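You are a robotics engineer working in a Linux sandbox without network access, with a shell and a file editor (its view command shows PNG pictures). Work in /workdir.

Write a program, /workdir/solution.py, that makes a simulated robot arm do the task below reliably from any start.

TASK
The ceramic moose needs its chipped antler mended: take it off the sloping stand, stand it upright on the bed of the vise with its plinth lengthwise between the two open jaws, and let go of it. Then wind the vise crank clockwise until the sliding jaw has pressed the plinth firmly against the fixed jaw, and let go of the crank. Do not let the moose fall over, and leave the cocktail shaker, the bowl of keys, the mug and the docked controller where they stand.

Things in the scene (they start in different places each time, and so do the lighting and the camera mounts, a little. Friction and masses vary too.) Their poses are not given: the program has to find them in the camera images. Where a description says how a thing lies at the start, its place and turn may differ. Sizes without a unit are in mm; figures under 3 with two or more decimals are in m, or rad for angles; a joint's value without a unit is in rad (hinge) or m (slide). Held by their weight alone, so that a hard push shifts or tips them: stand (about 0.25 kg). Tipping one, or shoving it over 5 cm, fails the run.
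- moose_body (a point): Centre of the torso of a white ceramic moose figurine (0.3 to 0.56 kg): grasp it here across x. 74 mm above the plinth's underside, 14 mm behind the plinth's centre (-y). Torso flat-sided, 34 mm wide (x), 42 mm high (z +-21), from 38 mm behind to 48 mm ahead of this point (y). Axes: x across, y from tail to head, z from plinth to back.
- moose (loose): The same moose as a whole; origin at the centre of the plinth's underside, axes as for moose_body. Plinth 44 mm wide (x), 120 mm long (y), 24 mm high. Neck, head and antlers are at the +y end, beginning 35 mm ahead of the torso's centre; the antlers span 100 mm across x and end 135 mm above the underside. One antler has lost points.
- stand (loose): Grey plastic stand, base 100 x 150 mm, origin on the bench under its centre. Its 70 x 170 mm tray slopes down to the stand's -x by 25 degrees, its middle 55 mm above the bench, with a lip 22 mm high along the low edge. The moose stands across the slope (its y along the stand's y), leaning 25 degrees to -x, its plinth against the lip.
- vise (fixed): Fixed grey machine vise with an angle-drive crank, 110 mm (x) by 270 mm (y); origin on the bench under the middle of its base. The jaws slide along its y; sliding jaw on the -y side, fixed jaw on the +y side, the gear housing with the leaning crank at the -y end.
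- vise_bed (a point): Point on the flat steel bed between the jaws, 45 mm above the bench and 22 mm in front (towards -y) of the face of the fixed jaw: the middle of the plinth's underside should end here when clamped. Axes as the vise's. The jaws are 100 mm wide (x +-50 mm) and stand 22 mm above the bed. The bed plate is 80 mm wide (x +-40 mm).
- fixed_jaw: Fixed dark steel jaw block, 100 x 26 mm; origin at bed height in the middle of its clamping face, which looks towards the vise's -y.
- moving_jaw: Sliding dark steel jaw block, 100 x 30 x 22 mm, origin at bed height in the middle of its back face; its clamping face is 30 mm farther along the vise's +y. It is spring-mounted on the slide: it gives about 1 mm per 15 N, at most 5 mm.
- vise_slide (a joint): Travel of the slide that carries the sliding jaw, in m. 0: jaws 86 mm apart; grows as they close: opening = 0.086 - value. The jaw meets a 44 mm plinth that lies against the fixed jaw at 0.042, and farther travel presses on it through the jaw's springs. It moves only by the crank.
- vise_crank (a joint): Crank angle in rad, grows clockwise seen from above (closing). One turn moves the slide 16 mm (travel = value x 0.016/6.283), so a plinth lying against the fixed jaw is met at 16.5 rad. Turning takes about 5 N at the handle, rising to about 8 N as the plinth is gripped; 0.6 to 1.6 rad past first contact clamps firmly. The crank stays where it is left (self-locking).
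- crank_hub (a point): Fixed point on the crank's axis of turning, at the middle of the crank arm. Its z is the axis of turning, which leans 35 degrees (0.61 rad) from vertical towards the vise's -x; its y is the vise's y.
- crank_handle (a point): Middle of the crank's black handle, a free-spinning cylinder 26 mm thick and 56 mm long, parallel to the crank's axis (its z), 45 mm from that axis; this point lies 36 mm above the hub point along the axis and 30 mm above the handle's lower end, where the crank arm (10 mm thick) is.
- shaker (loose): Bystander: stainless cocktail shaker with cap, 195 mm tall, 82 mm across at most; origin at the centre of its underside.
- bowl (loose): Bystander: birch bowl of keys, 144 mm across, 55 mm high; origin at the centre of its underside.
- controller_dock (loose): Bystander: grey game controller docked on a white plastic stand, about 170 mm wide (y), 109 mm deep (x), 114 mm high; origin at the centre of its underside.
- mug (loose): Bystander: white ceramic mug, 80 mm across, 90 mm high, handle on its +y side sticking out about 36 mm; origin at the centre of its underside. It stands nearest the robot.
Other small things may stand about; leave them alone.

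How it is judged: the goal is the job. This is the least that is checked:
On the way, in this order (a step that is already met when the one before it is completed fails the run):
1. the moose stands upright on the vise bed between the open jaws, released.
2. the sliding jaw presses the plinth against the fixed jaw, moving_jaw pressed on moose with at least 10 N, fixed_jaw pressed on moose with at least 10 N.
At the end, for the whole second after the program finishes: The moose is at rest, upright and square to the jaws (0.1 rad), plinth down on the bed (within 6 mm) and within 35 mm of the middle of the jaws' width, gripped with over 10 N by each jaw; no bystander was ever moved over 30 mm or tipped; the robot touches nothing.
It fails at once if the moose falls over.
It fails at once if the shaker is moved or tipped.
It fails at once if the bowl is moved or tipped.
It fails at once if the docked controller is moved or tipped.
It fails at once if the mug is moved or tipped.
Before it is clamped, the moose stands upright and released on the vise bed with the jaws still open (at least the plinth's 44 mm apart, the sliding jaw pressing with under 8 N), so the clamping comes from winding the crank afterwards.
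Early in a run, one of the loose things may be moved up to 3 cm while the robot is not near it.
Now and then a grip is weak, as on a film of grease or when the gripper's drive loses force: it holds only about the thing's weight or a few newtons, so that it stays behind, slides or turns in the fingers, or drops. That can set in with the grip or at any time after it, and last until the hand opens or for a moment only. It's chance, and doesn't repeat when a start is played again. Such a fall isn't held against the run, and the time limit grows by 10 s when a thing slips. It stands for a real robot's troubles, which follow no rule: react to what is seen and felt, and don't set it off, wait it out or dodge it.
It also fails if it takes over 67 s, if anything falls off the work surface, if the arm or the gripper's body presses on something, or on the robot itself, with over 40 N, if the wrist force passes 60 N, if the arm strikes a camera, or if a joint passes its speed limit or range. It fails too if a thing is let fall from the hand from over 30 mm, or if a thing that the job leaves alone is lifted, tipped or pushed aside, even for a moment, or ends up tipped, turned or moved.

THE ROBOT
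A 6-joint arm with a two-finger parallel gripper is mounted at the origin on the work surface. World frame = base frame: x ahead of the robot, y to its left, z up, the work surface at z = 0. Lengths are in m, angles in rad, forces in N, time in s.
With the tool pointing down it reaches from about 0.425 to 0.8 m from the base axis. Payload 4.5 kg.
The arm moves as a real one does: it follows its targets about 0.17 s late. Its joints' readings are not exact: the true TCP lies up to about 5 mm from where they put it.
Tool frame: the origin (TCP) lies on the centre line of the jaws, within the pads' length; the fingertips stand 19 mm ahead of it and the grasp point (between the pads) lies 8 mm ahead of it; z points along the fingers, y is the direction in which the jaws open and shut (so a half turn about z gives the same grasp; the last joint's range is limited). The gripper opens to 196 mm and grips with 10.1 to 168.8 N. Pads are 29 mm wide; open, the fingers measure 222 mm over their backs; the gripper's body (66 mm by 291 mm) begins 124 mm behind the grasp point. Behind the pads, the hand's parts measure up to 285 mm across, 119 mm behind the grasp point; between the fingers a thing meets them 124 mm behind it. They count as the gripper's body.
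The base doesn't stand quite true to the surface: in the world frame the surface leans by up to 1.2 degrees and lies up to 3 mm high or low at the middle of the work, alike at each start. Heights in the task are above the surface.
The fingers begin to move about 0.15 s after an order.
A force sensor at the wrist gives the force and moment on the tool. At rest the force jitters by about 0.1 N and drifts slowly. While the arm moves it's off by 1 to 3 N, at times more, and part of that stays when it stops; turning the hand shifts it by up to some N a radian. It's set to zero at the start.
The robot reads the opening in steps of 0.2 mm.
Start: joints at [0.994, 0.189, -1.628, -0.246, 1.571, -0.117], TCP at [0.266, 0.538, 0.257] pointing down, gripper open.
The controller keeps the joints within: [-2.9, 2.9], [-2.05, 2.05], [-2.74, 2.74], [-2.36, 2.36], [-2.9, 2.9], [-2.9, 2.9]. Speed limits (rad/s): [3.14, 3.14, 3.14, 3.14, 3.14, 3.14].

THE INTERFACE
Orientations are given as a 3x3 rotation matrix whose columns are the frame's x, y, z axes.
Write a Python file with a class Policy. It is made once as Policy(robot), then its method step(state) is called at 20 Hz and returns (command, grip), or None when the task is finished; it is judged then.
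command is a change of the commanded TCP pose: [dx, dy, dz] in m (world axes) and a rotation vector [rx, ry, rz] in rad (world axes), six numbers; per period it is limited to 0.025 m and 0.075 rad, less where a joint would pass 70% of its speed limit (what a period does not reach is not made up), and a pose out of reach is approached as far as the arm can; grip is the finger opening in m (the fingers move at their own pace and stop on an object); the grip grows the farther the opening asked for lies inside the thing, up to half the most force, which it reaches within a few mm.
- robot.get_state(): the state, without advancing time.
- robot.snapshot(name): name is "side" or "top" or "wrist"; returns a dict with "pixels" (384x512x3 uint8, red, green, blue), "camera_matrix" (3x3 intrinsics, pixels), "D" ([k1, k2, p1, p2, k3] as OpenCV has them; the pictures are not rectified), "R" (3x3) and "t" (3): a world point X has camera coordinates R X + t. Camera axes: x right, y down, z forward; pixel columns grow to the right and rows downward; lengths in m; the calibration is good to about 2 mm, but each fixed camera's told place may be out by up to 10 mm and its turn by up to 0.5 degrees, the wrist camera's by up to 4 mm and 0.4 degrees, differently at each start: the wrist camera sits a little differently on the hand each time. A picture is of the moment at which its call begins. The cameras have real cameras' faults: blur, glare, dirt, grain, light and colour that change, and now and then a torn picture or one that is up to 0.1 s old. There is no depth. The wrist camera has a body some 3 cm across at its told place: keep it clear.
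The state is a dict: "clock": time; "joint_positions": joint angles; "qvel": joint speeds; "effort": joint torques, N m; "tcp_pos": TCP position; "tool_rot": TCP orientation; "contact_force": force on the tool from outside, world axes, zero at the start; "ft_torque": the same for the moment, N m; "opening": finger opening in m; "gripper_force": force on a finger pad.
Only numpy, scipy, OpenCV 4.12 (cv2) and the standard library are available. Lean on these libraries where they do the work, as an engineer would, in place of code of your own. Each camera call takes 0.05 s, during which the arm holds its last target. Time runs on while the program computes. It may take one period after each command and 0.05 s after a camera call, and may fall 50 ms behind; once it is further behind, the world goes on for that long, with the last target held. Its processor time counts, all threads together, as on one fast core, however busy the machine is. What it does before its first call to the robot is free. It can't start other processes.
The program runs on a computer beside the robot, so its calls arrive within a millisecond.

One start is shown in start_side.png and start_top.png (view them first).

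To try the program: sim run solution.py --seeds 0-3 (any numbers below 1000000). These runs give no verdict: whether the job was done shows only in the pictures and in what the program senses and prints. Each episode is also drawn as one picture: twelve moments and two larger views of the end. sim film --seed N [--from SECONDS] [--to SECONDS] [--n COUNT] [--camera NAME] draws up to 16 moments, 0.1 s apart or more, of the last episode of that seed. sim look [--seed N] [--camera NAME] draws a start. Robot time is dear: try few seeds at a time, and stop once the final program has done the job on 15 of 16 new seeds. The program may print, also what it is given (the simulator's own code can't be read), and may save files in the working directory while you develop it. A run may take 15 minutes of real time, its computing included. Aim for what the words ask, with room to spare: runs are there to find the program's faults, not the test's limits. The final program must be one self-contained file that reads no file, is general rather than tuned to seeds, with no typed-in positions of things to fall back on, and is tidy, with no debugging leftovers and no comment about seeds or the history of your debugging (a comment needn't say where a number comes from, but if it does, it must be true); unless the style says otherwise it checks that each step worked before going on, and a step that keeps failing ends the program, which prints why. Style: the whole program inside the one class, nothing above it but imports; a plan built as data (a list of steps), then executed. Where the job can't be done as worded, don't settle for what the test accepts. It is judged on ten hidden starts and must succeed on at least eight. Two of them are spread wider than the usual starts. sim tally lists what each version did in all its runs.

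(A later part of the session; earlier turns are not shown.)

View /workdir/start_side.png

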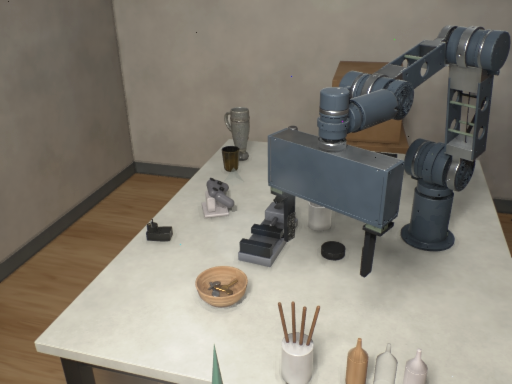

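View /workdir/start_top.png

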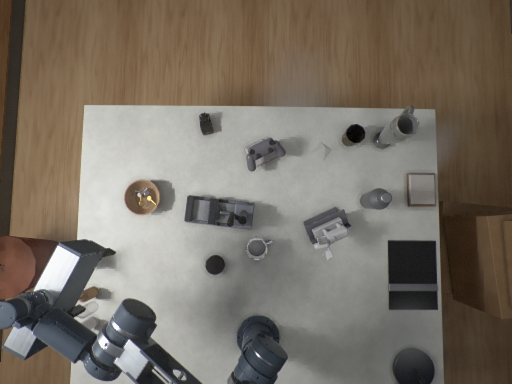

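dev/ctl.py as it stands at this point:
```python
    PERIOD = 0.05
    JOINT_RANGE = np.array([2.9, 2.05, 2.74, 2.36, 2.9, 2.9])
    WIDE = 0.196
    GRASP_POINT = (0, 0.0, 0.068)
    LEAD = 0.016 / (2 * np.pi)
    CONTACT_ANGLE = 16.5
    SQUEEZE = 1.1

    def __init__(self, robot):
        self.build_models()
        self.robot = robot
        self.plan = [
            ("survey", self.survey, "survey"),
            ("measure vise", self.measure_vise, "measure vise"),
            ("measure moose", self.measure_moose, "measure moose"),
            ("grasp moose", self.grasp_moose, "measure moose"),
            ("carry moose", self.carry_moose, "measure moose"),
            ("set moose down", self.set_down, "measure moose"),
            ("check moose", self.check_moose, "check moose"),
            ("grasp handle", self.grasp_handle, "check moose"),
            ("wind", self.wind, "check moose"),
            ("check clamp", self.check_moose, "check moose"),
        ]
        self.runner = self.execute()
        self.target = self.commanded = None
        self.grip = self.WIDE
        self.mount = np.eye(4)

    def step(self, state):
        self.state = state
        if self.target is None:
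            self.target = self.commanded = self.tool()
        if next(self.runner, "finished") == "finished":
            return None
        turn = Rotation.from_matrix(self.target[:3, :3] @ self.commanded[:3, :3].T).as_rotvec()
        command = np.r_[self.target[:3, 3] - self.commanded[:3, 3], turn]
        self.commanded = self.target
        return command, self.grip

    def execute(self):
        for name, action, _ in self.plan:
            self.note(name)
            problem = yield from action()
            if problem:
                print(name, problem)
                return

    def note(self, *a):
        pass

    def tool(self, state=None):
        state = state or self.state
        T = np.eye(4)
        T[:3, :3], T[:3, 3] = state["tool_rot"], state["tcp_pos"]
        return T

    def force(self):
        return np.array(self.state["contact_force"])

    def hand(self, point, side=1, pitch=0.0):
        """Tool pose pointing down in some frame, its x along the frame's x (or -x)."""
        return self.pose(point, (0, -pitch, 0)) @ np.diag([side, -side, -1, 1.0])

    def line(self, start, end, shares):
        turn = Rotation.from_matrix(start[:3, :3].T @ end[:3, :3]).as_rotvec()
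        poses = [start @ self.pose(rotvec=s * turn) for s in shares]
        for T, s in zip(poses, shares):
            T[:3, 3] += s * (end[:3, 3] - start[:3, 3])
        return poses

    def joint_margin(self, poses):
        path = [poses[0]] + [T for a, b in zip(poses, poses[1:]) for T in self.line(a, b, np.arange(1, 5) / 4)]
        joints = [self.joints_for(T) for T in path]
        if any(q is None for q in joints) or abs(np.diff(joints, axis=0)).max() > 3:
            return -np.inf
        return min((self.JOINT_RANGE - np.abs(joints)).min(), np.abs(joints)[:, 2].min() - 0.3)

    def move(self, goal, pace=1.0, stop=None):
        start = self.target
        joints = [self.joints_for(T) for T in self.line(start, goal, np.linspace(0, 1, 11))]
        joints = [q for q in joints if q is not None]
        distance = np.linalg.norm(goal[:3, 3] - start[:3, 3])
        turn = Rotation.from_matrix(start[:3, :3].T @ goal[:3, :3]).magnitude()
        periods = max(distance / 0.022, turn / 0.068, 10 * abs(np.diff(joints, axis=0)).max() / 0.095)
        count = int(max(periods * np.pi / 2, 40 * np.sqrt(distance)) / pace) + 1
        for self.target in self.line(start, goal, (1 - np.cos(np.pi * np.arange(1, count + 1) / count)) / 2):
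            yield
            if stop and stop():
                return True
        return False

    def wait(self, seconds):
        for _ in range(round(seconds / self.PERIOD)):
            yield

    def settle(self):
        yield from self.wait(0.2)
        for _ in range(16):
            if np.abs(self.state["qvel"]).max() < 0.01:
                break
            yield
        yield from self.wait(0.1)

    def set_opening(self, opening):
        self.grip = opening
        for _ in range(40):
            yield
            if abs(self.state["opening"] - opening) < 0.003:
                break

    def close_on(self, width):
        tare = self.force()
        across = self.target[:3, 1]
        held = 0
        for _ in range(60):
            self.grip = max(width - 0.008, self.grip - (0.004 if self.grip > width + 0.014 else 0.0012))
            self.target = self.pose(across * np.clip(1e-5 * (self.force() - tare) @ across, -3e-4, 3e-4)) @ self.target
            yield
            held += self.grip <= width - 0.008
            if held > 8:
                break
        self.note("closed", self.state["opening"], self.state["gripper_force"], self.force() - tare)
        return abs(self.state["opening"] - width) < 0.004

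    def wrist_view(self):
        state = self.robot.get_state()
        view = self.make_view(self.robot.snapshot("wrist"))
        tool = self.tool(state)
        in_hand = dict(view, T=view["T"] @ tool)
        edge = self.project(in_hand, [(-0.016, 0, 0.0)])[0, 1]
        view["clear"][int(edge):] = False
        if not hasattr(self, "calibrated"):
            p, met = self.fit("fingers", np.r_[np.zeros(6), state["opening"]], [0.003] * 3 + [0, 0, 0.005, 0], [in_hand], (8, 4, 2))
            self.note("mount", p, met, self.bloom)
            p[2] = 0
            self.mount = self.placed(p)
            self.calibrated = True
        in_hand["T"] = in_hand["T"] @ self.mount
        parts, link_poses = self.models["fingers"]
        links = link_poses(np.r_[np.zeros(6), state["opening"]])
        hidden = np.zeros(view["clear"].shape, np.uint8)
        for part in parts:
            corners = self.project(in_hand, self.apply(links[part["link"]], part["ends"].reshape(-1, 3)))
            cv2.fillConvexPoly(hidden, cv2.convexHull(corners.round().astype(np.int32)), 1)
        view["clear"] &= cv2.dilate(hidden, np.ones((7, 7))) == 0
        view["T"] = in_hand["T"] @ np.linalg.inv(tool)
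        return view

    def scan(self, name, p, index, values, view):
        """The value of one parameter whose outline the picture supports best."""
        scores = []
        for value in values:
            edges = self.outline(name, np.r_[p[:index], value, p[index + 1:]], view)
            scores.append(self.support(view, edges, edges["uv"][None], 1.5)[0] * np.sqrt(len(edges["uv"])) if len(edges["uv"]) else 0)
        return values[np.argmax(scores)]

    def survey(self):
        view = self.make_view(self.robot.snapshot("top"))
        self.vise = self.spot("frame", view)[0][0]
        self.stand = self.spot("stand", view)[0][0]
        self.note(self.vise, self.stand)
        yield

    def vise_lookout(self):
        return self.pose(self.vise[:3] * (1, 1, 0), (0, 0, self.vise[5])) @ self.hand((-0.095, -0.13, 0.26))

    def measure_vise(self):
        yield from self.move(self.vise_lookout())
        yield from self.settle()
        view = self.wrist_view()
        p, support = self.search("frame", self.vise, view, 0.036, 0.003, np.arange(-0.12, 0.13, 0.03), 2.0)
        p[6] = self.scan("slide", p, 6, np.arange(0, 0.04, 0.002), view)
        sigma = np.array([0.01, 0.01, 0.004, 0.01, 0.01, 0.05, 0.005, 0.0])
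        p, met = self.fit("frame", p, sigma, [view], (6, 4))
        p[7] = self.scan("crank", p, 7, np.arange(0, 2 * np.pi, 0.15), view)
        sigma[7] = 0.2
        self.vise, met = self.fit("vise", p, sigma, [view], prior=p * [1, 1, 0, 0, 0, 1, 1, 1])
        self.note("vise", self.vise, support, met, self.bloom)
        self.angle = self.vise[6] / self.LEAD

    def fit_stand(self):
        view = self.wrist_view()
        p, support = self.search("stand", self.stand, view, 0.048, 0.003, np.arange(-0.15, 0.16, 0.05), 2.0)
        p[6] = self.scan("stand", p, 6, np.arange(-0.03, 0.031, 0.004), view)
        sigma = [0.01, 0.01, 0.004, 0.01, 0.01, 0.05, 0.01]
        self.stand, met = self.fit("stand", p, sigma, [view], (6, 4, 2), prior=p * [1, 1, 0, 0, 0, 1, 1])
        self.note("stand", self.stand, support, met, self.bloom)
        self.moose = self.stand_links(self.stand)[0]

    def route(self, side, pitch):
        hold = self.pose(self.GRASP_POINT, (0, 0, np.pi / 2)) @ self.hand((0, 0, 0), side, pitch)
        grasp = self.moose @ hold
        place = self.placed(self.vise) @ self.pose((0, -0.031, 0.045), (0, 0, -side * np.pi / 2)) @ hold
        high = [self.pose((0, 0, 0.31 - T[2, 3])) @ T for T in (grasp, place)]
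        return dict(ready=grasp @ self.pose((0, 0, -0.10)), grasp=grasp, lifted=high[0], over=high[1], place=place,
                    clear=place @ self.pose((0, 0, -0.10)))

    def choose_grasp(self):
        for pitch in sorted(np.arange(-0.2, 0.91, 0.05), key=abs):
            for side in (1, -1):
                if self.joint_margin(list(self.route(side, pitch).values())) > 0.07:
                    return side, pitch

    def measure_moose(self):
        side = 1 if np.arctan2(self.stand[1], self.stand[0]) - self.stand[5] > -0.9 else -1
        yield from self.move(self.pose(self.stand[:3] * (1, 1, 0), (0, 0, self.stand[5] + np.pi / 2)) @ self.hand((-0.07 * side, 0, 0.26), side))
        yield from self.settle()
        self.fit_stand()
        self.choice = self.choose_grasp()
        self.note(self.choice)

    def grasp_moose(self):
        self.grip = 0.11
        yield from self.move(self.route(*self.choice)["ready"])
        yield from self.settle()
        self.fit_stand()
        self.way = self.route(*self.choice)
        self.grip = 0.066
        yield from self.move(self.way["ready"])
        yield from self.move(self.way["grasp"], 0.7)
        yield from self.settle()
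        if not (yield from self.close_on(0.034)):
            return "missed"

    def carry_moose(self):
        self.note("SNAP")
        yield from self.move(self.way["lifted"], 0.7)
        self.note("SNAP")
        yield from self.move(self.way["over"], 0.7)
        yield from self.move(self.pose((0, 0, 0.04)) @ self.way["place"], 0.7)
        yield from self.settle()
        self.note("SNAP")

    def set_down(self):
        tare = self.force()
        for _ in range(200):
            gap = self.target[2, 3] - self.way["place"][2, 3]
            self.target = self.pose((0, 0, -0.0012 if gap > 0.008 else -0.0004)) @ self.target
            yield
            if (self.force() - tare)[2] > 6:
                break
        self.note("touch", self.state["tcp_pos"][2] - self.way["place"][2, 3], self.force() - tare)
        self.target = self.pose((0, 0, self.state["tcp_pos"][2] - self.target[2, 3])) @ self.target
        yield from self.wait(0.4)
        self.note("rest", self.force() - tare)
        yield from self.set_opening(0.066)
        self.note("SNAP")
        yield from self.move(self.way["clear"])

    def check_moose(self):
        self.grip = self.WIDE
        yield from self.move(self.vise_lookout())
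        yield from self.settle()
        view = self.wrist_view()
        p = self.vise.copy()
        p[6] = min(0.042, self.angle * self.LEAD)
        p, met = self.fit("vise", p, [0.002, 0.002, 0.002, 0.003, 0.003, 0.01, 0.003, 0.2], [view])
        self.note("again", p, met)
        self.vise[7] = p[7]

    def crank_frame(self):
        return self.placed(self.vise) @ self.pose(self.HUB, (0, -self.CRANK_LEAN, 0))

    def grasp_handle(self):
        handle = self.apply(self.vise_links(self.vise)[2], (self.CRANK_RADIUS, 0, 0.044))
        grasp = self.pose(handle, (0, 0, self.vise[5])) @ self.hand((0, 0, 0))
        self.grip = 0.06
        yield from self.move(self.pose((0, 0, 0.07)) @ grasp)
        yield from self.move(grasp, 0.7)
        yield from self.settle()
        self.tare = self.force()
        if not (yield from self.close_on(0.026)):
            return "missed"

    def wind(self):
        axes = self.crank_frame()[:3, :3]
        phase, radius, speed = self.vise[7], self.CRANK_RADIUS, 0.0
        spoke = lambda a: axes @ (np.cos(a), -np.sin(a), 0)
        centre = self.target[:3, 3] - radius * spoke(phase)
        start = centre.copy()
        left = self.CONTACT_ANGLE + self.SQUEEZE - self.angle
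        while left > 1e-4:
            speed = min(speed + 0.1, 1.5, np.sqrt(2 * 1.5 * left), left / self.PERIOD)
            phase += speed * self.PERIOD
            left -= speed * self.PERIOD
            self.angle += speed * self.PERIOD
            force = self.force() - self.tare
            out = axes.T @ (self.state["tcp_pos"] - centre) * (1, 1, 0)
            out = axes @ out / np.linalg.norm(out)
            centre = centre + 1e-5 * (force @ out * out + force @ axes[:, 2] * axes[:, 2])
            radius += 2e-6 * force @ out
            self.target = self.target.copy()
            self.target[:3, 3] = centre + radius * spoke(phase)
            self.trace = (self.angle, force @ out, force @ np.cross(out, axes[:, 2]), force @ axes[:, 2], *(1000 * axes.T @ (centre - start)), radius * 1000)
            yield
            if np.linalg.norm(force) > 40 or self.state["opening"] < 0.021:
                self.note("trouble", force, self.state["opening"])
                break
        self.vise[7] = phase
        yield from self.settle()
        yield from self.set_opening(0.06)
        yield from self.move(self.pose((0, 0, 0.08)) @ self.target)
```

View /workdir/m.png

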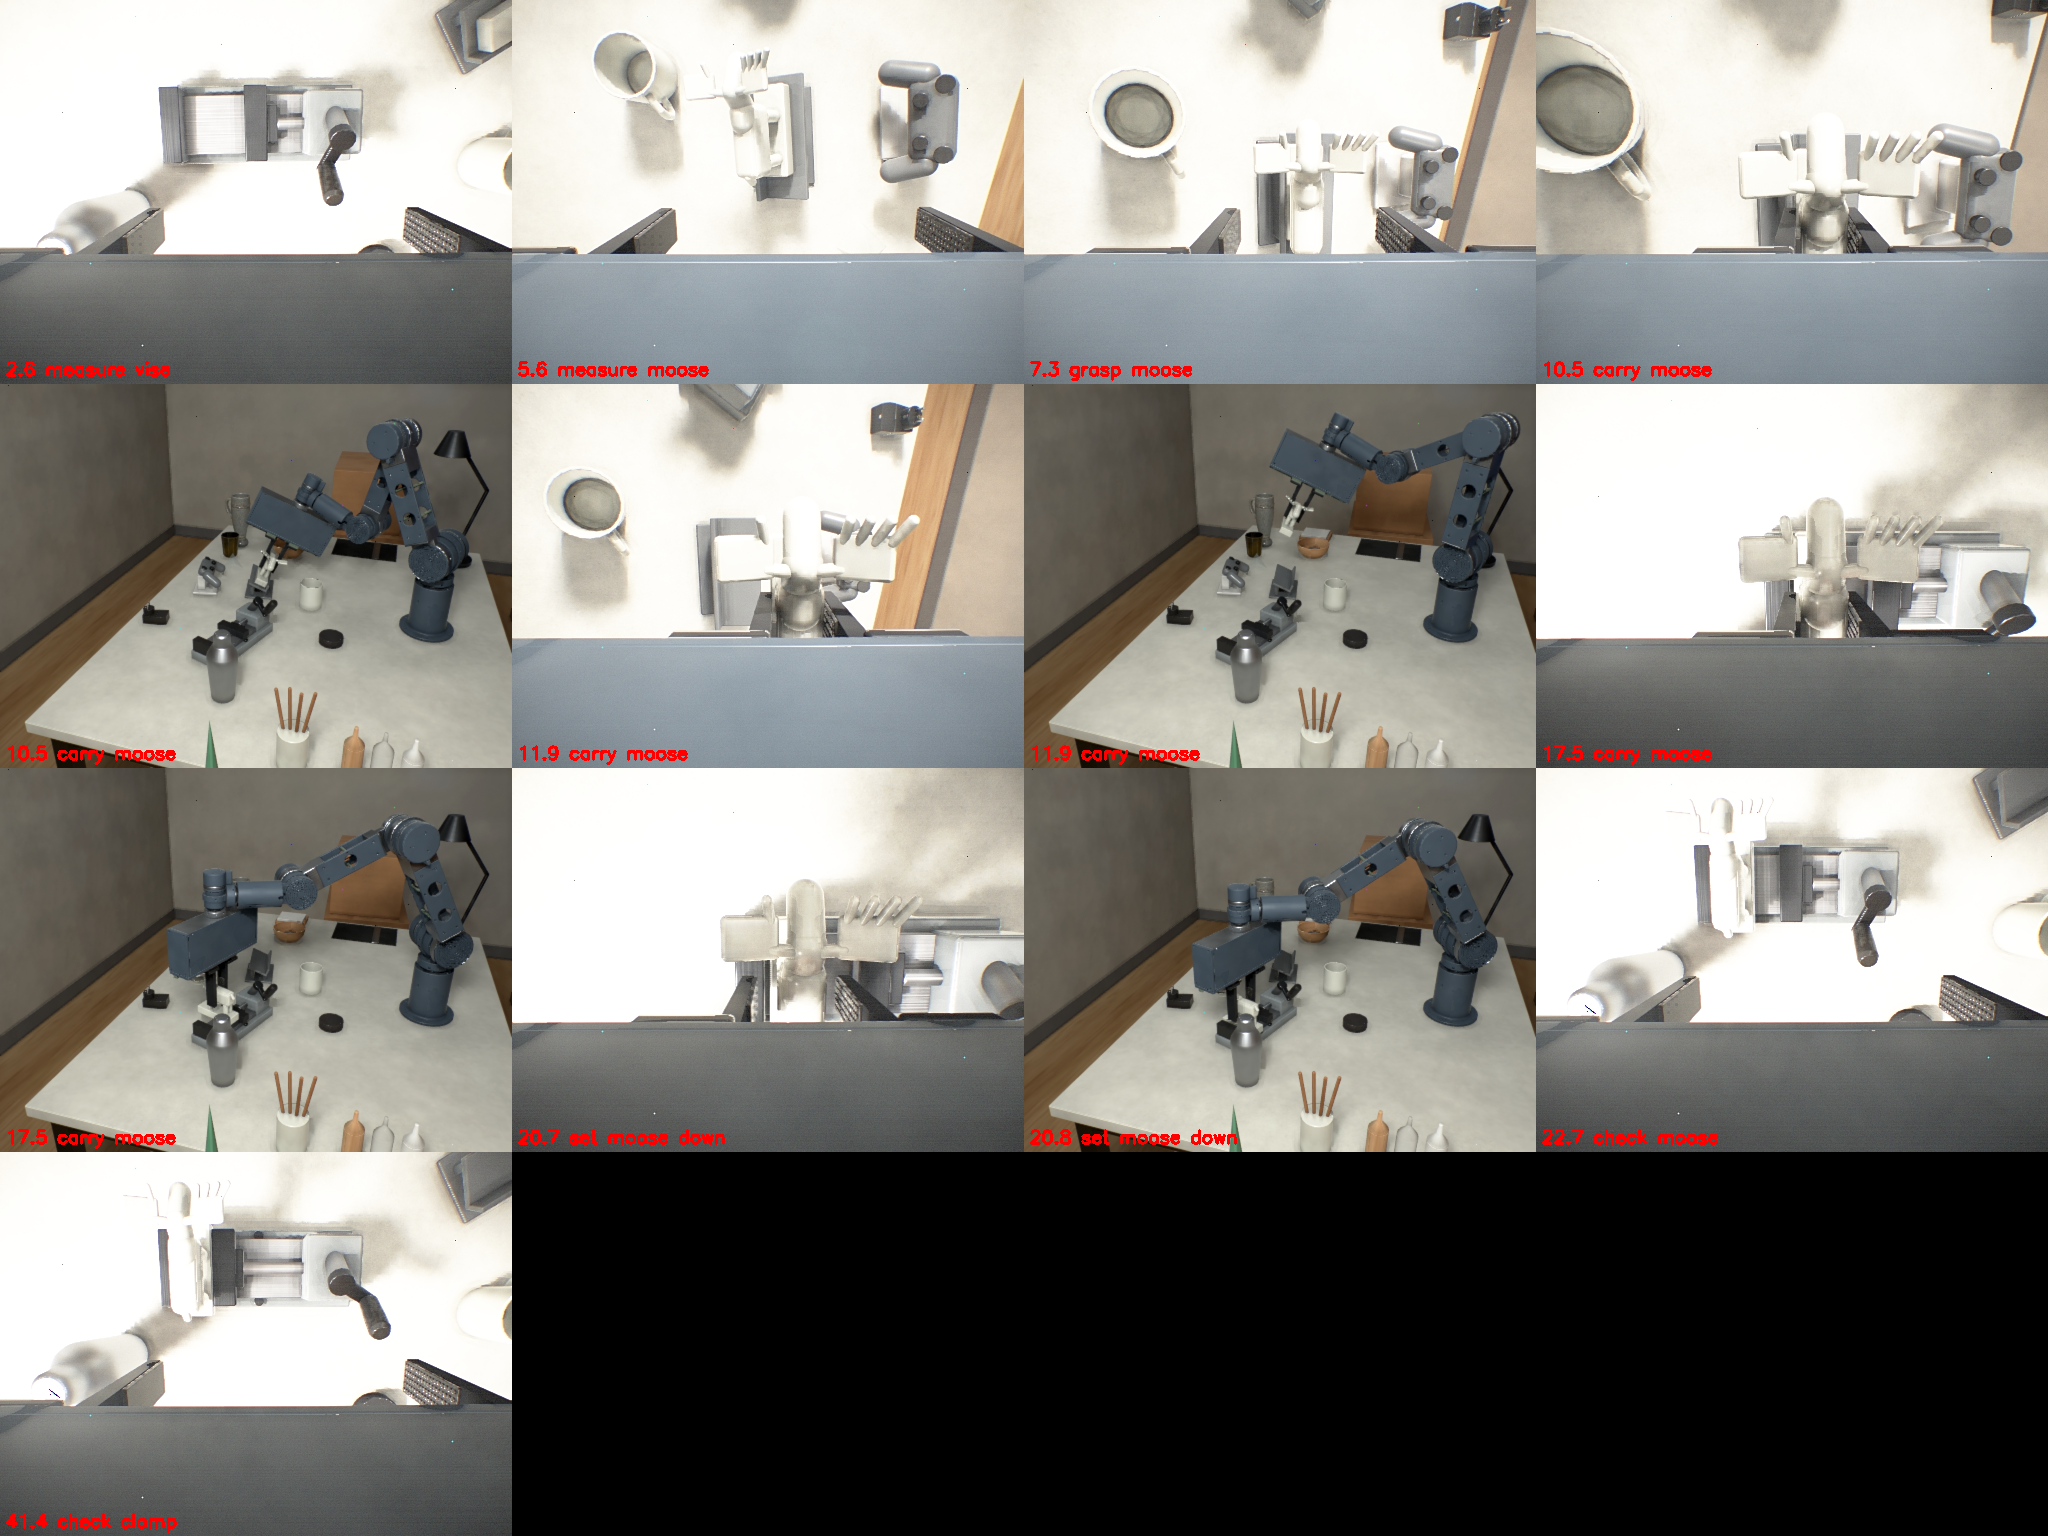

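```bash
cd /workdir; python3 - <<'E'
s=open('dev/ctl.py').read()
s=s.replace("GRASP_POINT = (0, 0.0, 0.068)","GRASP_POINT = (0, 0.004, 0.068)")
s=s.replace('''self.move(self.route(*self.choice)["ready"])''','''self.move(self.route(*self.choice)["peek"])''')
s=s.replace("return dict(ready=","return dict(peek=grasp @ self.pose((-0.04, 0, -0.115)), ready=")
s=s.replace('''    def set_down(self):
''','''    def set_down(self):
        if self.state["opening"] < 0.03:
            return "dropped"
''')
open('dev/ctl.py','w').write(s)
E
(cat dev/vis.py; echo; cat dev/ctl.py dev/log.py) > dev/run.py; sim run dev/run.py --seeds 11,44,4,39,35,45 | grep -vE '^ +[0-9.]+ (survey|measure|grasp|carry|set moose|check)'
```

```text
seed 11: ran (44.59 s, 0.59 s of it while the program computed)
  peaks (forces smoothed over 0.04 s; joint_speed as a share of its limit): {'wrist_N': 17.27, 'joint_speed': 0.58}
  printed:
    0.00 [ 0.4723  0.325   0.      0.      0.     -0.3     0.      0.    ] [ 0.4378 -0.1527  0.      0.      0.     -0.35    0.    ]
    2.48 mount [-0.0024  0.0025 -0.0002  0.      0.      0.0034  0.196 ] 0.9339 0.5325
    2.48 vise [ 0.4846  0.3376 -0.0049  0.0011  0.0057 -0.3229  0.0038  5.7738] 0.4514815 0.7494 -0.0181
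    5.38 stand [ 0.4489 -0.1514 -0.0058  0.0009  0.0002 -0.3307 -0.0036] 0.5366276 0.8688 0.2377
    5.38 (-1, np.float64(0.6499999999999999))
    9.37 stand [ 0.4531 -0.1494 -0.0035  0.006   0.0107 -0.33    0.0086] 0.5496703 0.9298 0.2982
    12.99 closed 0.0337 84.2986 [-0.7866 -0.2439  0.2912]
    22.19 touch 0.0058 [-0.9838 -0.393   6.4347]
    22.59 rest [0.7271 0.2635 4.1458]
    25.74 again [ 0.4845  0.3374 -0.0051  0.0013  0.0063 -0.3209  0.005   5.7757] 0.5922
    29.29 closed 0.0242 84.3461 [ 1.209   0.5744 -0.2514]
    29.29 wind
    43.24 again [ 0.4844  0.3372 -0.0051  0.0014  0.0059 -0.3212  0.0431 21.7324] 0.5042
    saved 01788f71
seed 44: ran (5.86 s, 0.51 s of it while the program computed)
  peaks (forces smoothed over 0.04 s; joint_speed as a share of its limit): {'wrist_N': 2.48, 'joint_speed': 0.58}
  printed:
    0.00 [0.4406 0.4025 0.     0.     0.     0.3    0.     0.    ] [ 0.4755 -0.0666  0.      0.      0.     -0.1     0.    ]
    2.02 mount [-0.0002 -0.0015 -0.0038  0.      0.      0.0016  0.196 ] 0.9127 0.6562
    2.02 vise [ 0.428   0.404  -0.0009  0.     -0.002   0.3357  0.0148  5.7568] 0.37656984 0.6622 0.0421
    4.41 stand [ 0.4668 -0.0669 -0.0024 -0.003   0.0057 -0.1446  0.0008] 0.3762745 0.6322 -0.0702
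    4.41 None
    Traceback (most recent call last):
      File "/workdir/dev/run.py", line 648, in step
        try: c=super().step(st)
               ~~~~~~~~~~~~^^^^
      File "/workdir/dev/run.py", line 356, in step
        if next(self.runner, "finished") == "finished":
           ~~~~^^^^^^^^^^^^^^^^^^^^^^^^^
      File "/workdir/dev/run.py", line 366, in execute
        problem = yield from action()
                  ^^^^^^^^^^^^^^^^^^^
      File "/workdir/dev/run.py", line 537, in grasp_moose
        yield from self.move(self.route(*self.choice)["peek"])
                             ~~~~~~~~~~^^^^^^^^^^^^^^
    TypeError: program.Policy.route() argument after * must be an iterable, not NoneType
    
    saved 016d4775
seed 4: ran (36.83 s, 0.58 s of it while the program computed)
  peaks (forces smoothed over 0.04 s; joint_speed as a share of its limit): {'wrist_N': 50.38, 'joint_speed': 0.56}
  printed:
    0.00 [ 0.6168  0.2303  0.      0.      0.     -0.3     0.      0.    ] [ 0.5719 -0.2693  0.      0.      0.     -0.3     0.    ]
    2.52 mount [ 0.0013  0.0005  0.0008  0.      0.     -0.0021  0.196 ] 0.8116 0.1392
    2.52 vise [ 0.6176  0.2306 -0.0073  0.0085  0.0036 -0.2879 -0.0105  4.2703] 0.42014208 0.6882 0.0783
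    5.25 stand [ 0.5742 -0.2673  0.0011 -0.0022 -0.0068 -0.2865 -0.0067] 0.36647356 0.5699 -1.0284
    5.25 (1, np.float64(-5.551115123125783e-17))
    6.91 stand [ 0.5748 -0.286  -0.0035 -0.0018 -0.0024 -0.3026  0.0094] 0.29229525 0.6704 -0.6252
    10.38 closed 0.0337 84.3959 [0.0493 0.0786 1.1987]
    18.18 touch 0.0097 [-1.8101 -0.5856  8.994 ]
    18.58 rest [1.2433 0.4394 5.7627]
    20.93 again [ 0.6175  0.2306 -0.0074  0.009   0.0042 -0.2877 -0.0126  4.2726] 0.6
    24.43 closed 0.0242 84.3271 [-3.5253 -3.6229  4.7363]
    24.43 wind
    32.93 trouble [-31.9796 -24.1676  13.3216] 0.0242
    35.48 again [ 0.6173  0.2306 -0.0076  0.0089  0.004  -0.287   0.0209 16.4763] 0.4469
    saved 0117ea1c
seed 39: ran (40.33 s, 0.58 s of it while the program computed)
  peaks (forces smoothed over 0.04 s; joint_speed as a share of its limit): {'wrist_N': 14.16, 'joint_speed': 0.51}
  printed:
    0.00 [ 0.6092  0.0166  0.      0.      0.     -0.15    0.      0.    ] [ 0.5791  0.3144  0.      0.      0.     -0.25    0.    ]
    3.30 mount [ 0.0021  0.0023 -0.0014  0.      0.      0.0001  0.196 ] 0.8623 0.6009
    3.30 vise [ 0.6022  0.0195 -0.0067  0.0037  0.0021 -0.1288  0.0036  5.3636] 0.543035 0.8273 0.0002
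    5.59 stand [ 0.5754  0.3076 -0.0016 -0.0003  0.0041 -0.2382  0.0095] 0.43453765 0.8613 0.1044
    5.59 (1, np.float64(-5.551115123125783e-17))
    7.01 stand [ 0.5782  0.3058 -0.0036  0.0061  0.0128 -0.2502  0.0089] 0.50038034 0.7053 -0.5364
    10.48 closed 0.0337 84.2852 [1.2233 1.0651 2.7369]
    18.73 touch 0.0009 [-1.3336  0.2698  7.8258]
    19.13 rest [ 1.2514 -0.2426  6.2693]
    21.48 again [ 0.6021  0.0196 -0.0073  0.0039  0.0026 -0.1287  0.0035  5.3649] 0.6762
    24.98 closed 0.0243 84.358 [ 1.4438 -4.8343 -1.4243]
    24.98 wind
    38.98 again [ 0.6021  0.0195 -0.0066  0.0041  0.0026 -0.1287  0.0434 21.4321] 0.6589
    saved ffeaf6f6
seed 35: ran (43.95 s, 0.6 s of it while the program computed)
  peaks (forces smoothed over 0.04 s; joint_speed as a share of its limit): {'wrist_N': 23.06, 'joint_speed': 0.45}
  printed:
    0.00 [ 0.3926 -0.1895  0.      0.      0.      0.3     0.      0.    ] [0.4459 0.1478 0.     0.     0.     0.3    0.    ]
    3.98 mount [-0.0014  0.0018 -0.0015  0.      0.     -0.0011  0.196 ] 0.568 0.3589
    3.98 vise [ 0.3903 -0.1891 -0.0102  0.0048  0.0004  0.3203  0.0075  0.2336] 0.3902029 0.8064 0.2475
    6.37 stand [ 0.4421  0.1472 -0.002  -0.0034  0.0026  0.3696  0.0027] 0.4355045 0.5988 0.1926
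    6.37 (-1, np.float64(0.5999999999999999))
    10.37 stand [ 0.4486  0.1546 -0.0015 -0.001   0.005   0.366   0.0138] 0.40903118 0.6345 0.7519
    14.05 closed 0.0335 84.3617 [-0.109  -0.4234 -2.6308]
    23.00 touch 0.0013 [-1.3254  0.4062  6.2708]
    23.40 rest [ 0.844  -0.5827  4.9392]
    25.90 again [ 0.3905 -0.1891 -0.011   0.0052  0.0007  0.3195  0.0071  0.2355] 0.674
    29.55 closed 0.0242 84.3257 [ 0.0128 -0.5398  4.1134]
    29.55 wind
    42.60 again [ 0.3903 -0.1891 -0.0113  0.0054  0.0004  0.3199  0.0428 14.8599] 0.6803
    saved 013d6d1a
seed 45: stopped at 26.75 s: the force at the wrist passed 60 N (26.75 s, 0.57 s of it while the program computed)
  peaks (forces smoothed over 0.04 s; joint_speed as a share of its limit): {'wrist_N': 60.11, 'joint_speed': 0.55}
  printed:
    0.00 [0.6651 0.2654 0.     0.     0.     0.25   0.     0.    ] [ 0.6899 -0.2398  0.      0.      0.      0.05    0.    ]
    2.82 mount [-0.0012  0.0009 -0.0001  0.      0.      0.0025  0.196 ] 0.952 0.62
    2.82 vise [ 0.6573  0.2531 -0.0034  0.0027  0.0015  0.2259  0.0273  2.2082] 0.3382341 0.5329 -0.0093
    5.20 stand [ 0.6794 -0.2324 -0.0062  0.0003 -0.0026  0.0885  0.0047] 0.42070597 0.8286 0.146
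    5.20 (1, np.float64(-5.551115123125783e-17))
    7.10 stand [ 0.6822 -0.2323 -0.0086  0.0025  0.0028  0.088   0.0053] 0.41016373 0.703 -0.1258
    10.52 closed 0.0337 84.3837 [ 0.47   -0.2949 -0.8025]
    19.07 touch -0.0001 [-1.6991 -0.8129  7.4424]
    19.47 rest [1.4745 0.1657 6.9381]
    21.82 again [ 0.6574  0.2532 -0.0039  0.0027  0.0015  0.2245  0.0279  2.2102] 0.4026
    25.42 closed 0.0234 84.3967 [-12.2875  11.772   14.7272]
    25.42 wind
    26.57 trouble [-30.0714 -31.3692   0.8153] 0.0234
seed 4 drawn, picture: /workdir/pics/film_14_4.png
seed 11 drawn, picture: /workdir/pics/film_14_11.png
seed 35 drawn, picture: /workdir/pics/film_14_35.png
seed 39 drawn, picture: /workdir/pics/film_14_39.png
seed 44 drawn, picture: /workdir/pics/film_14_44.png
seed 45 drawn, picture: /workdir/pics/film_14_45.png
6 run
```

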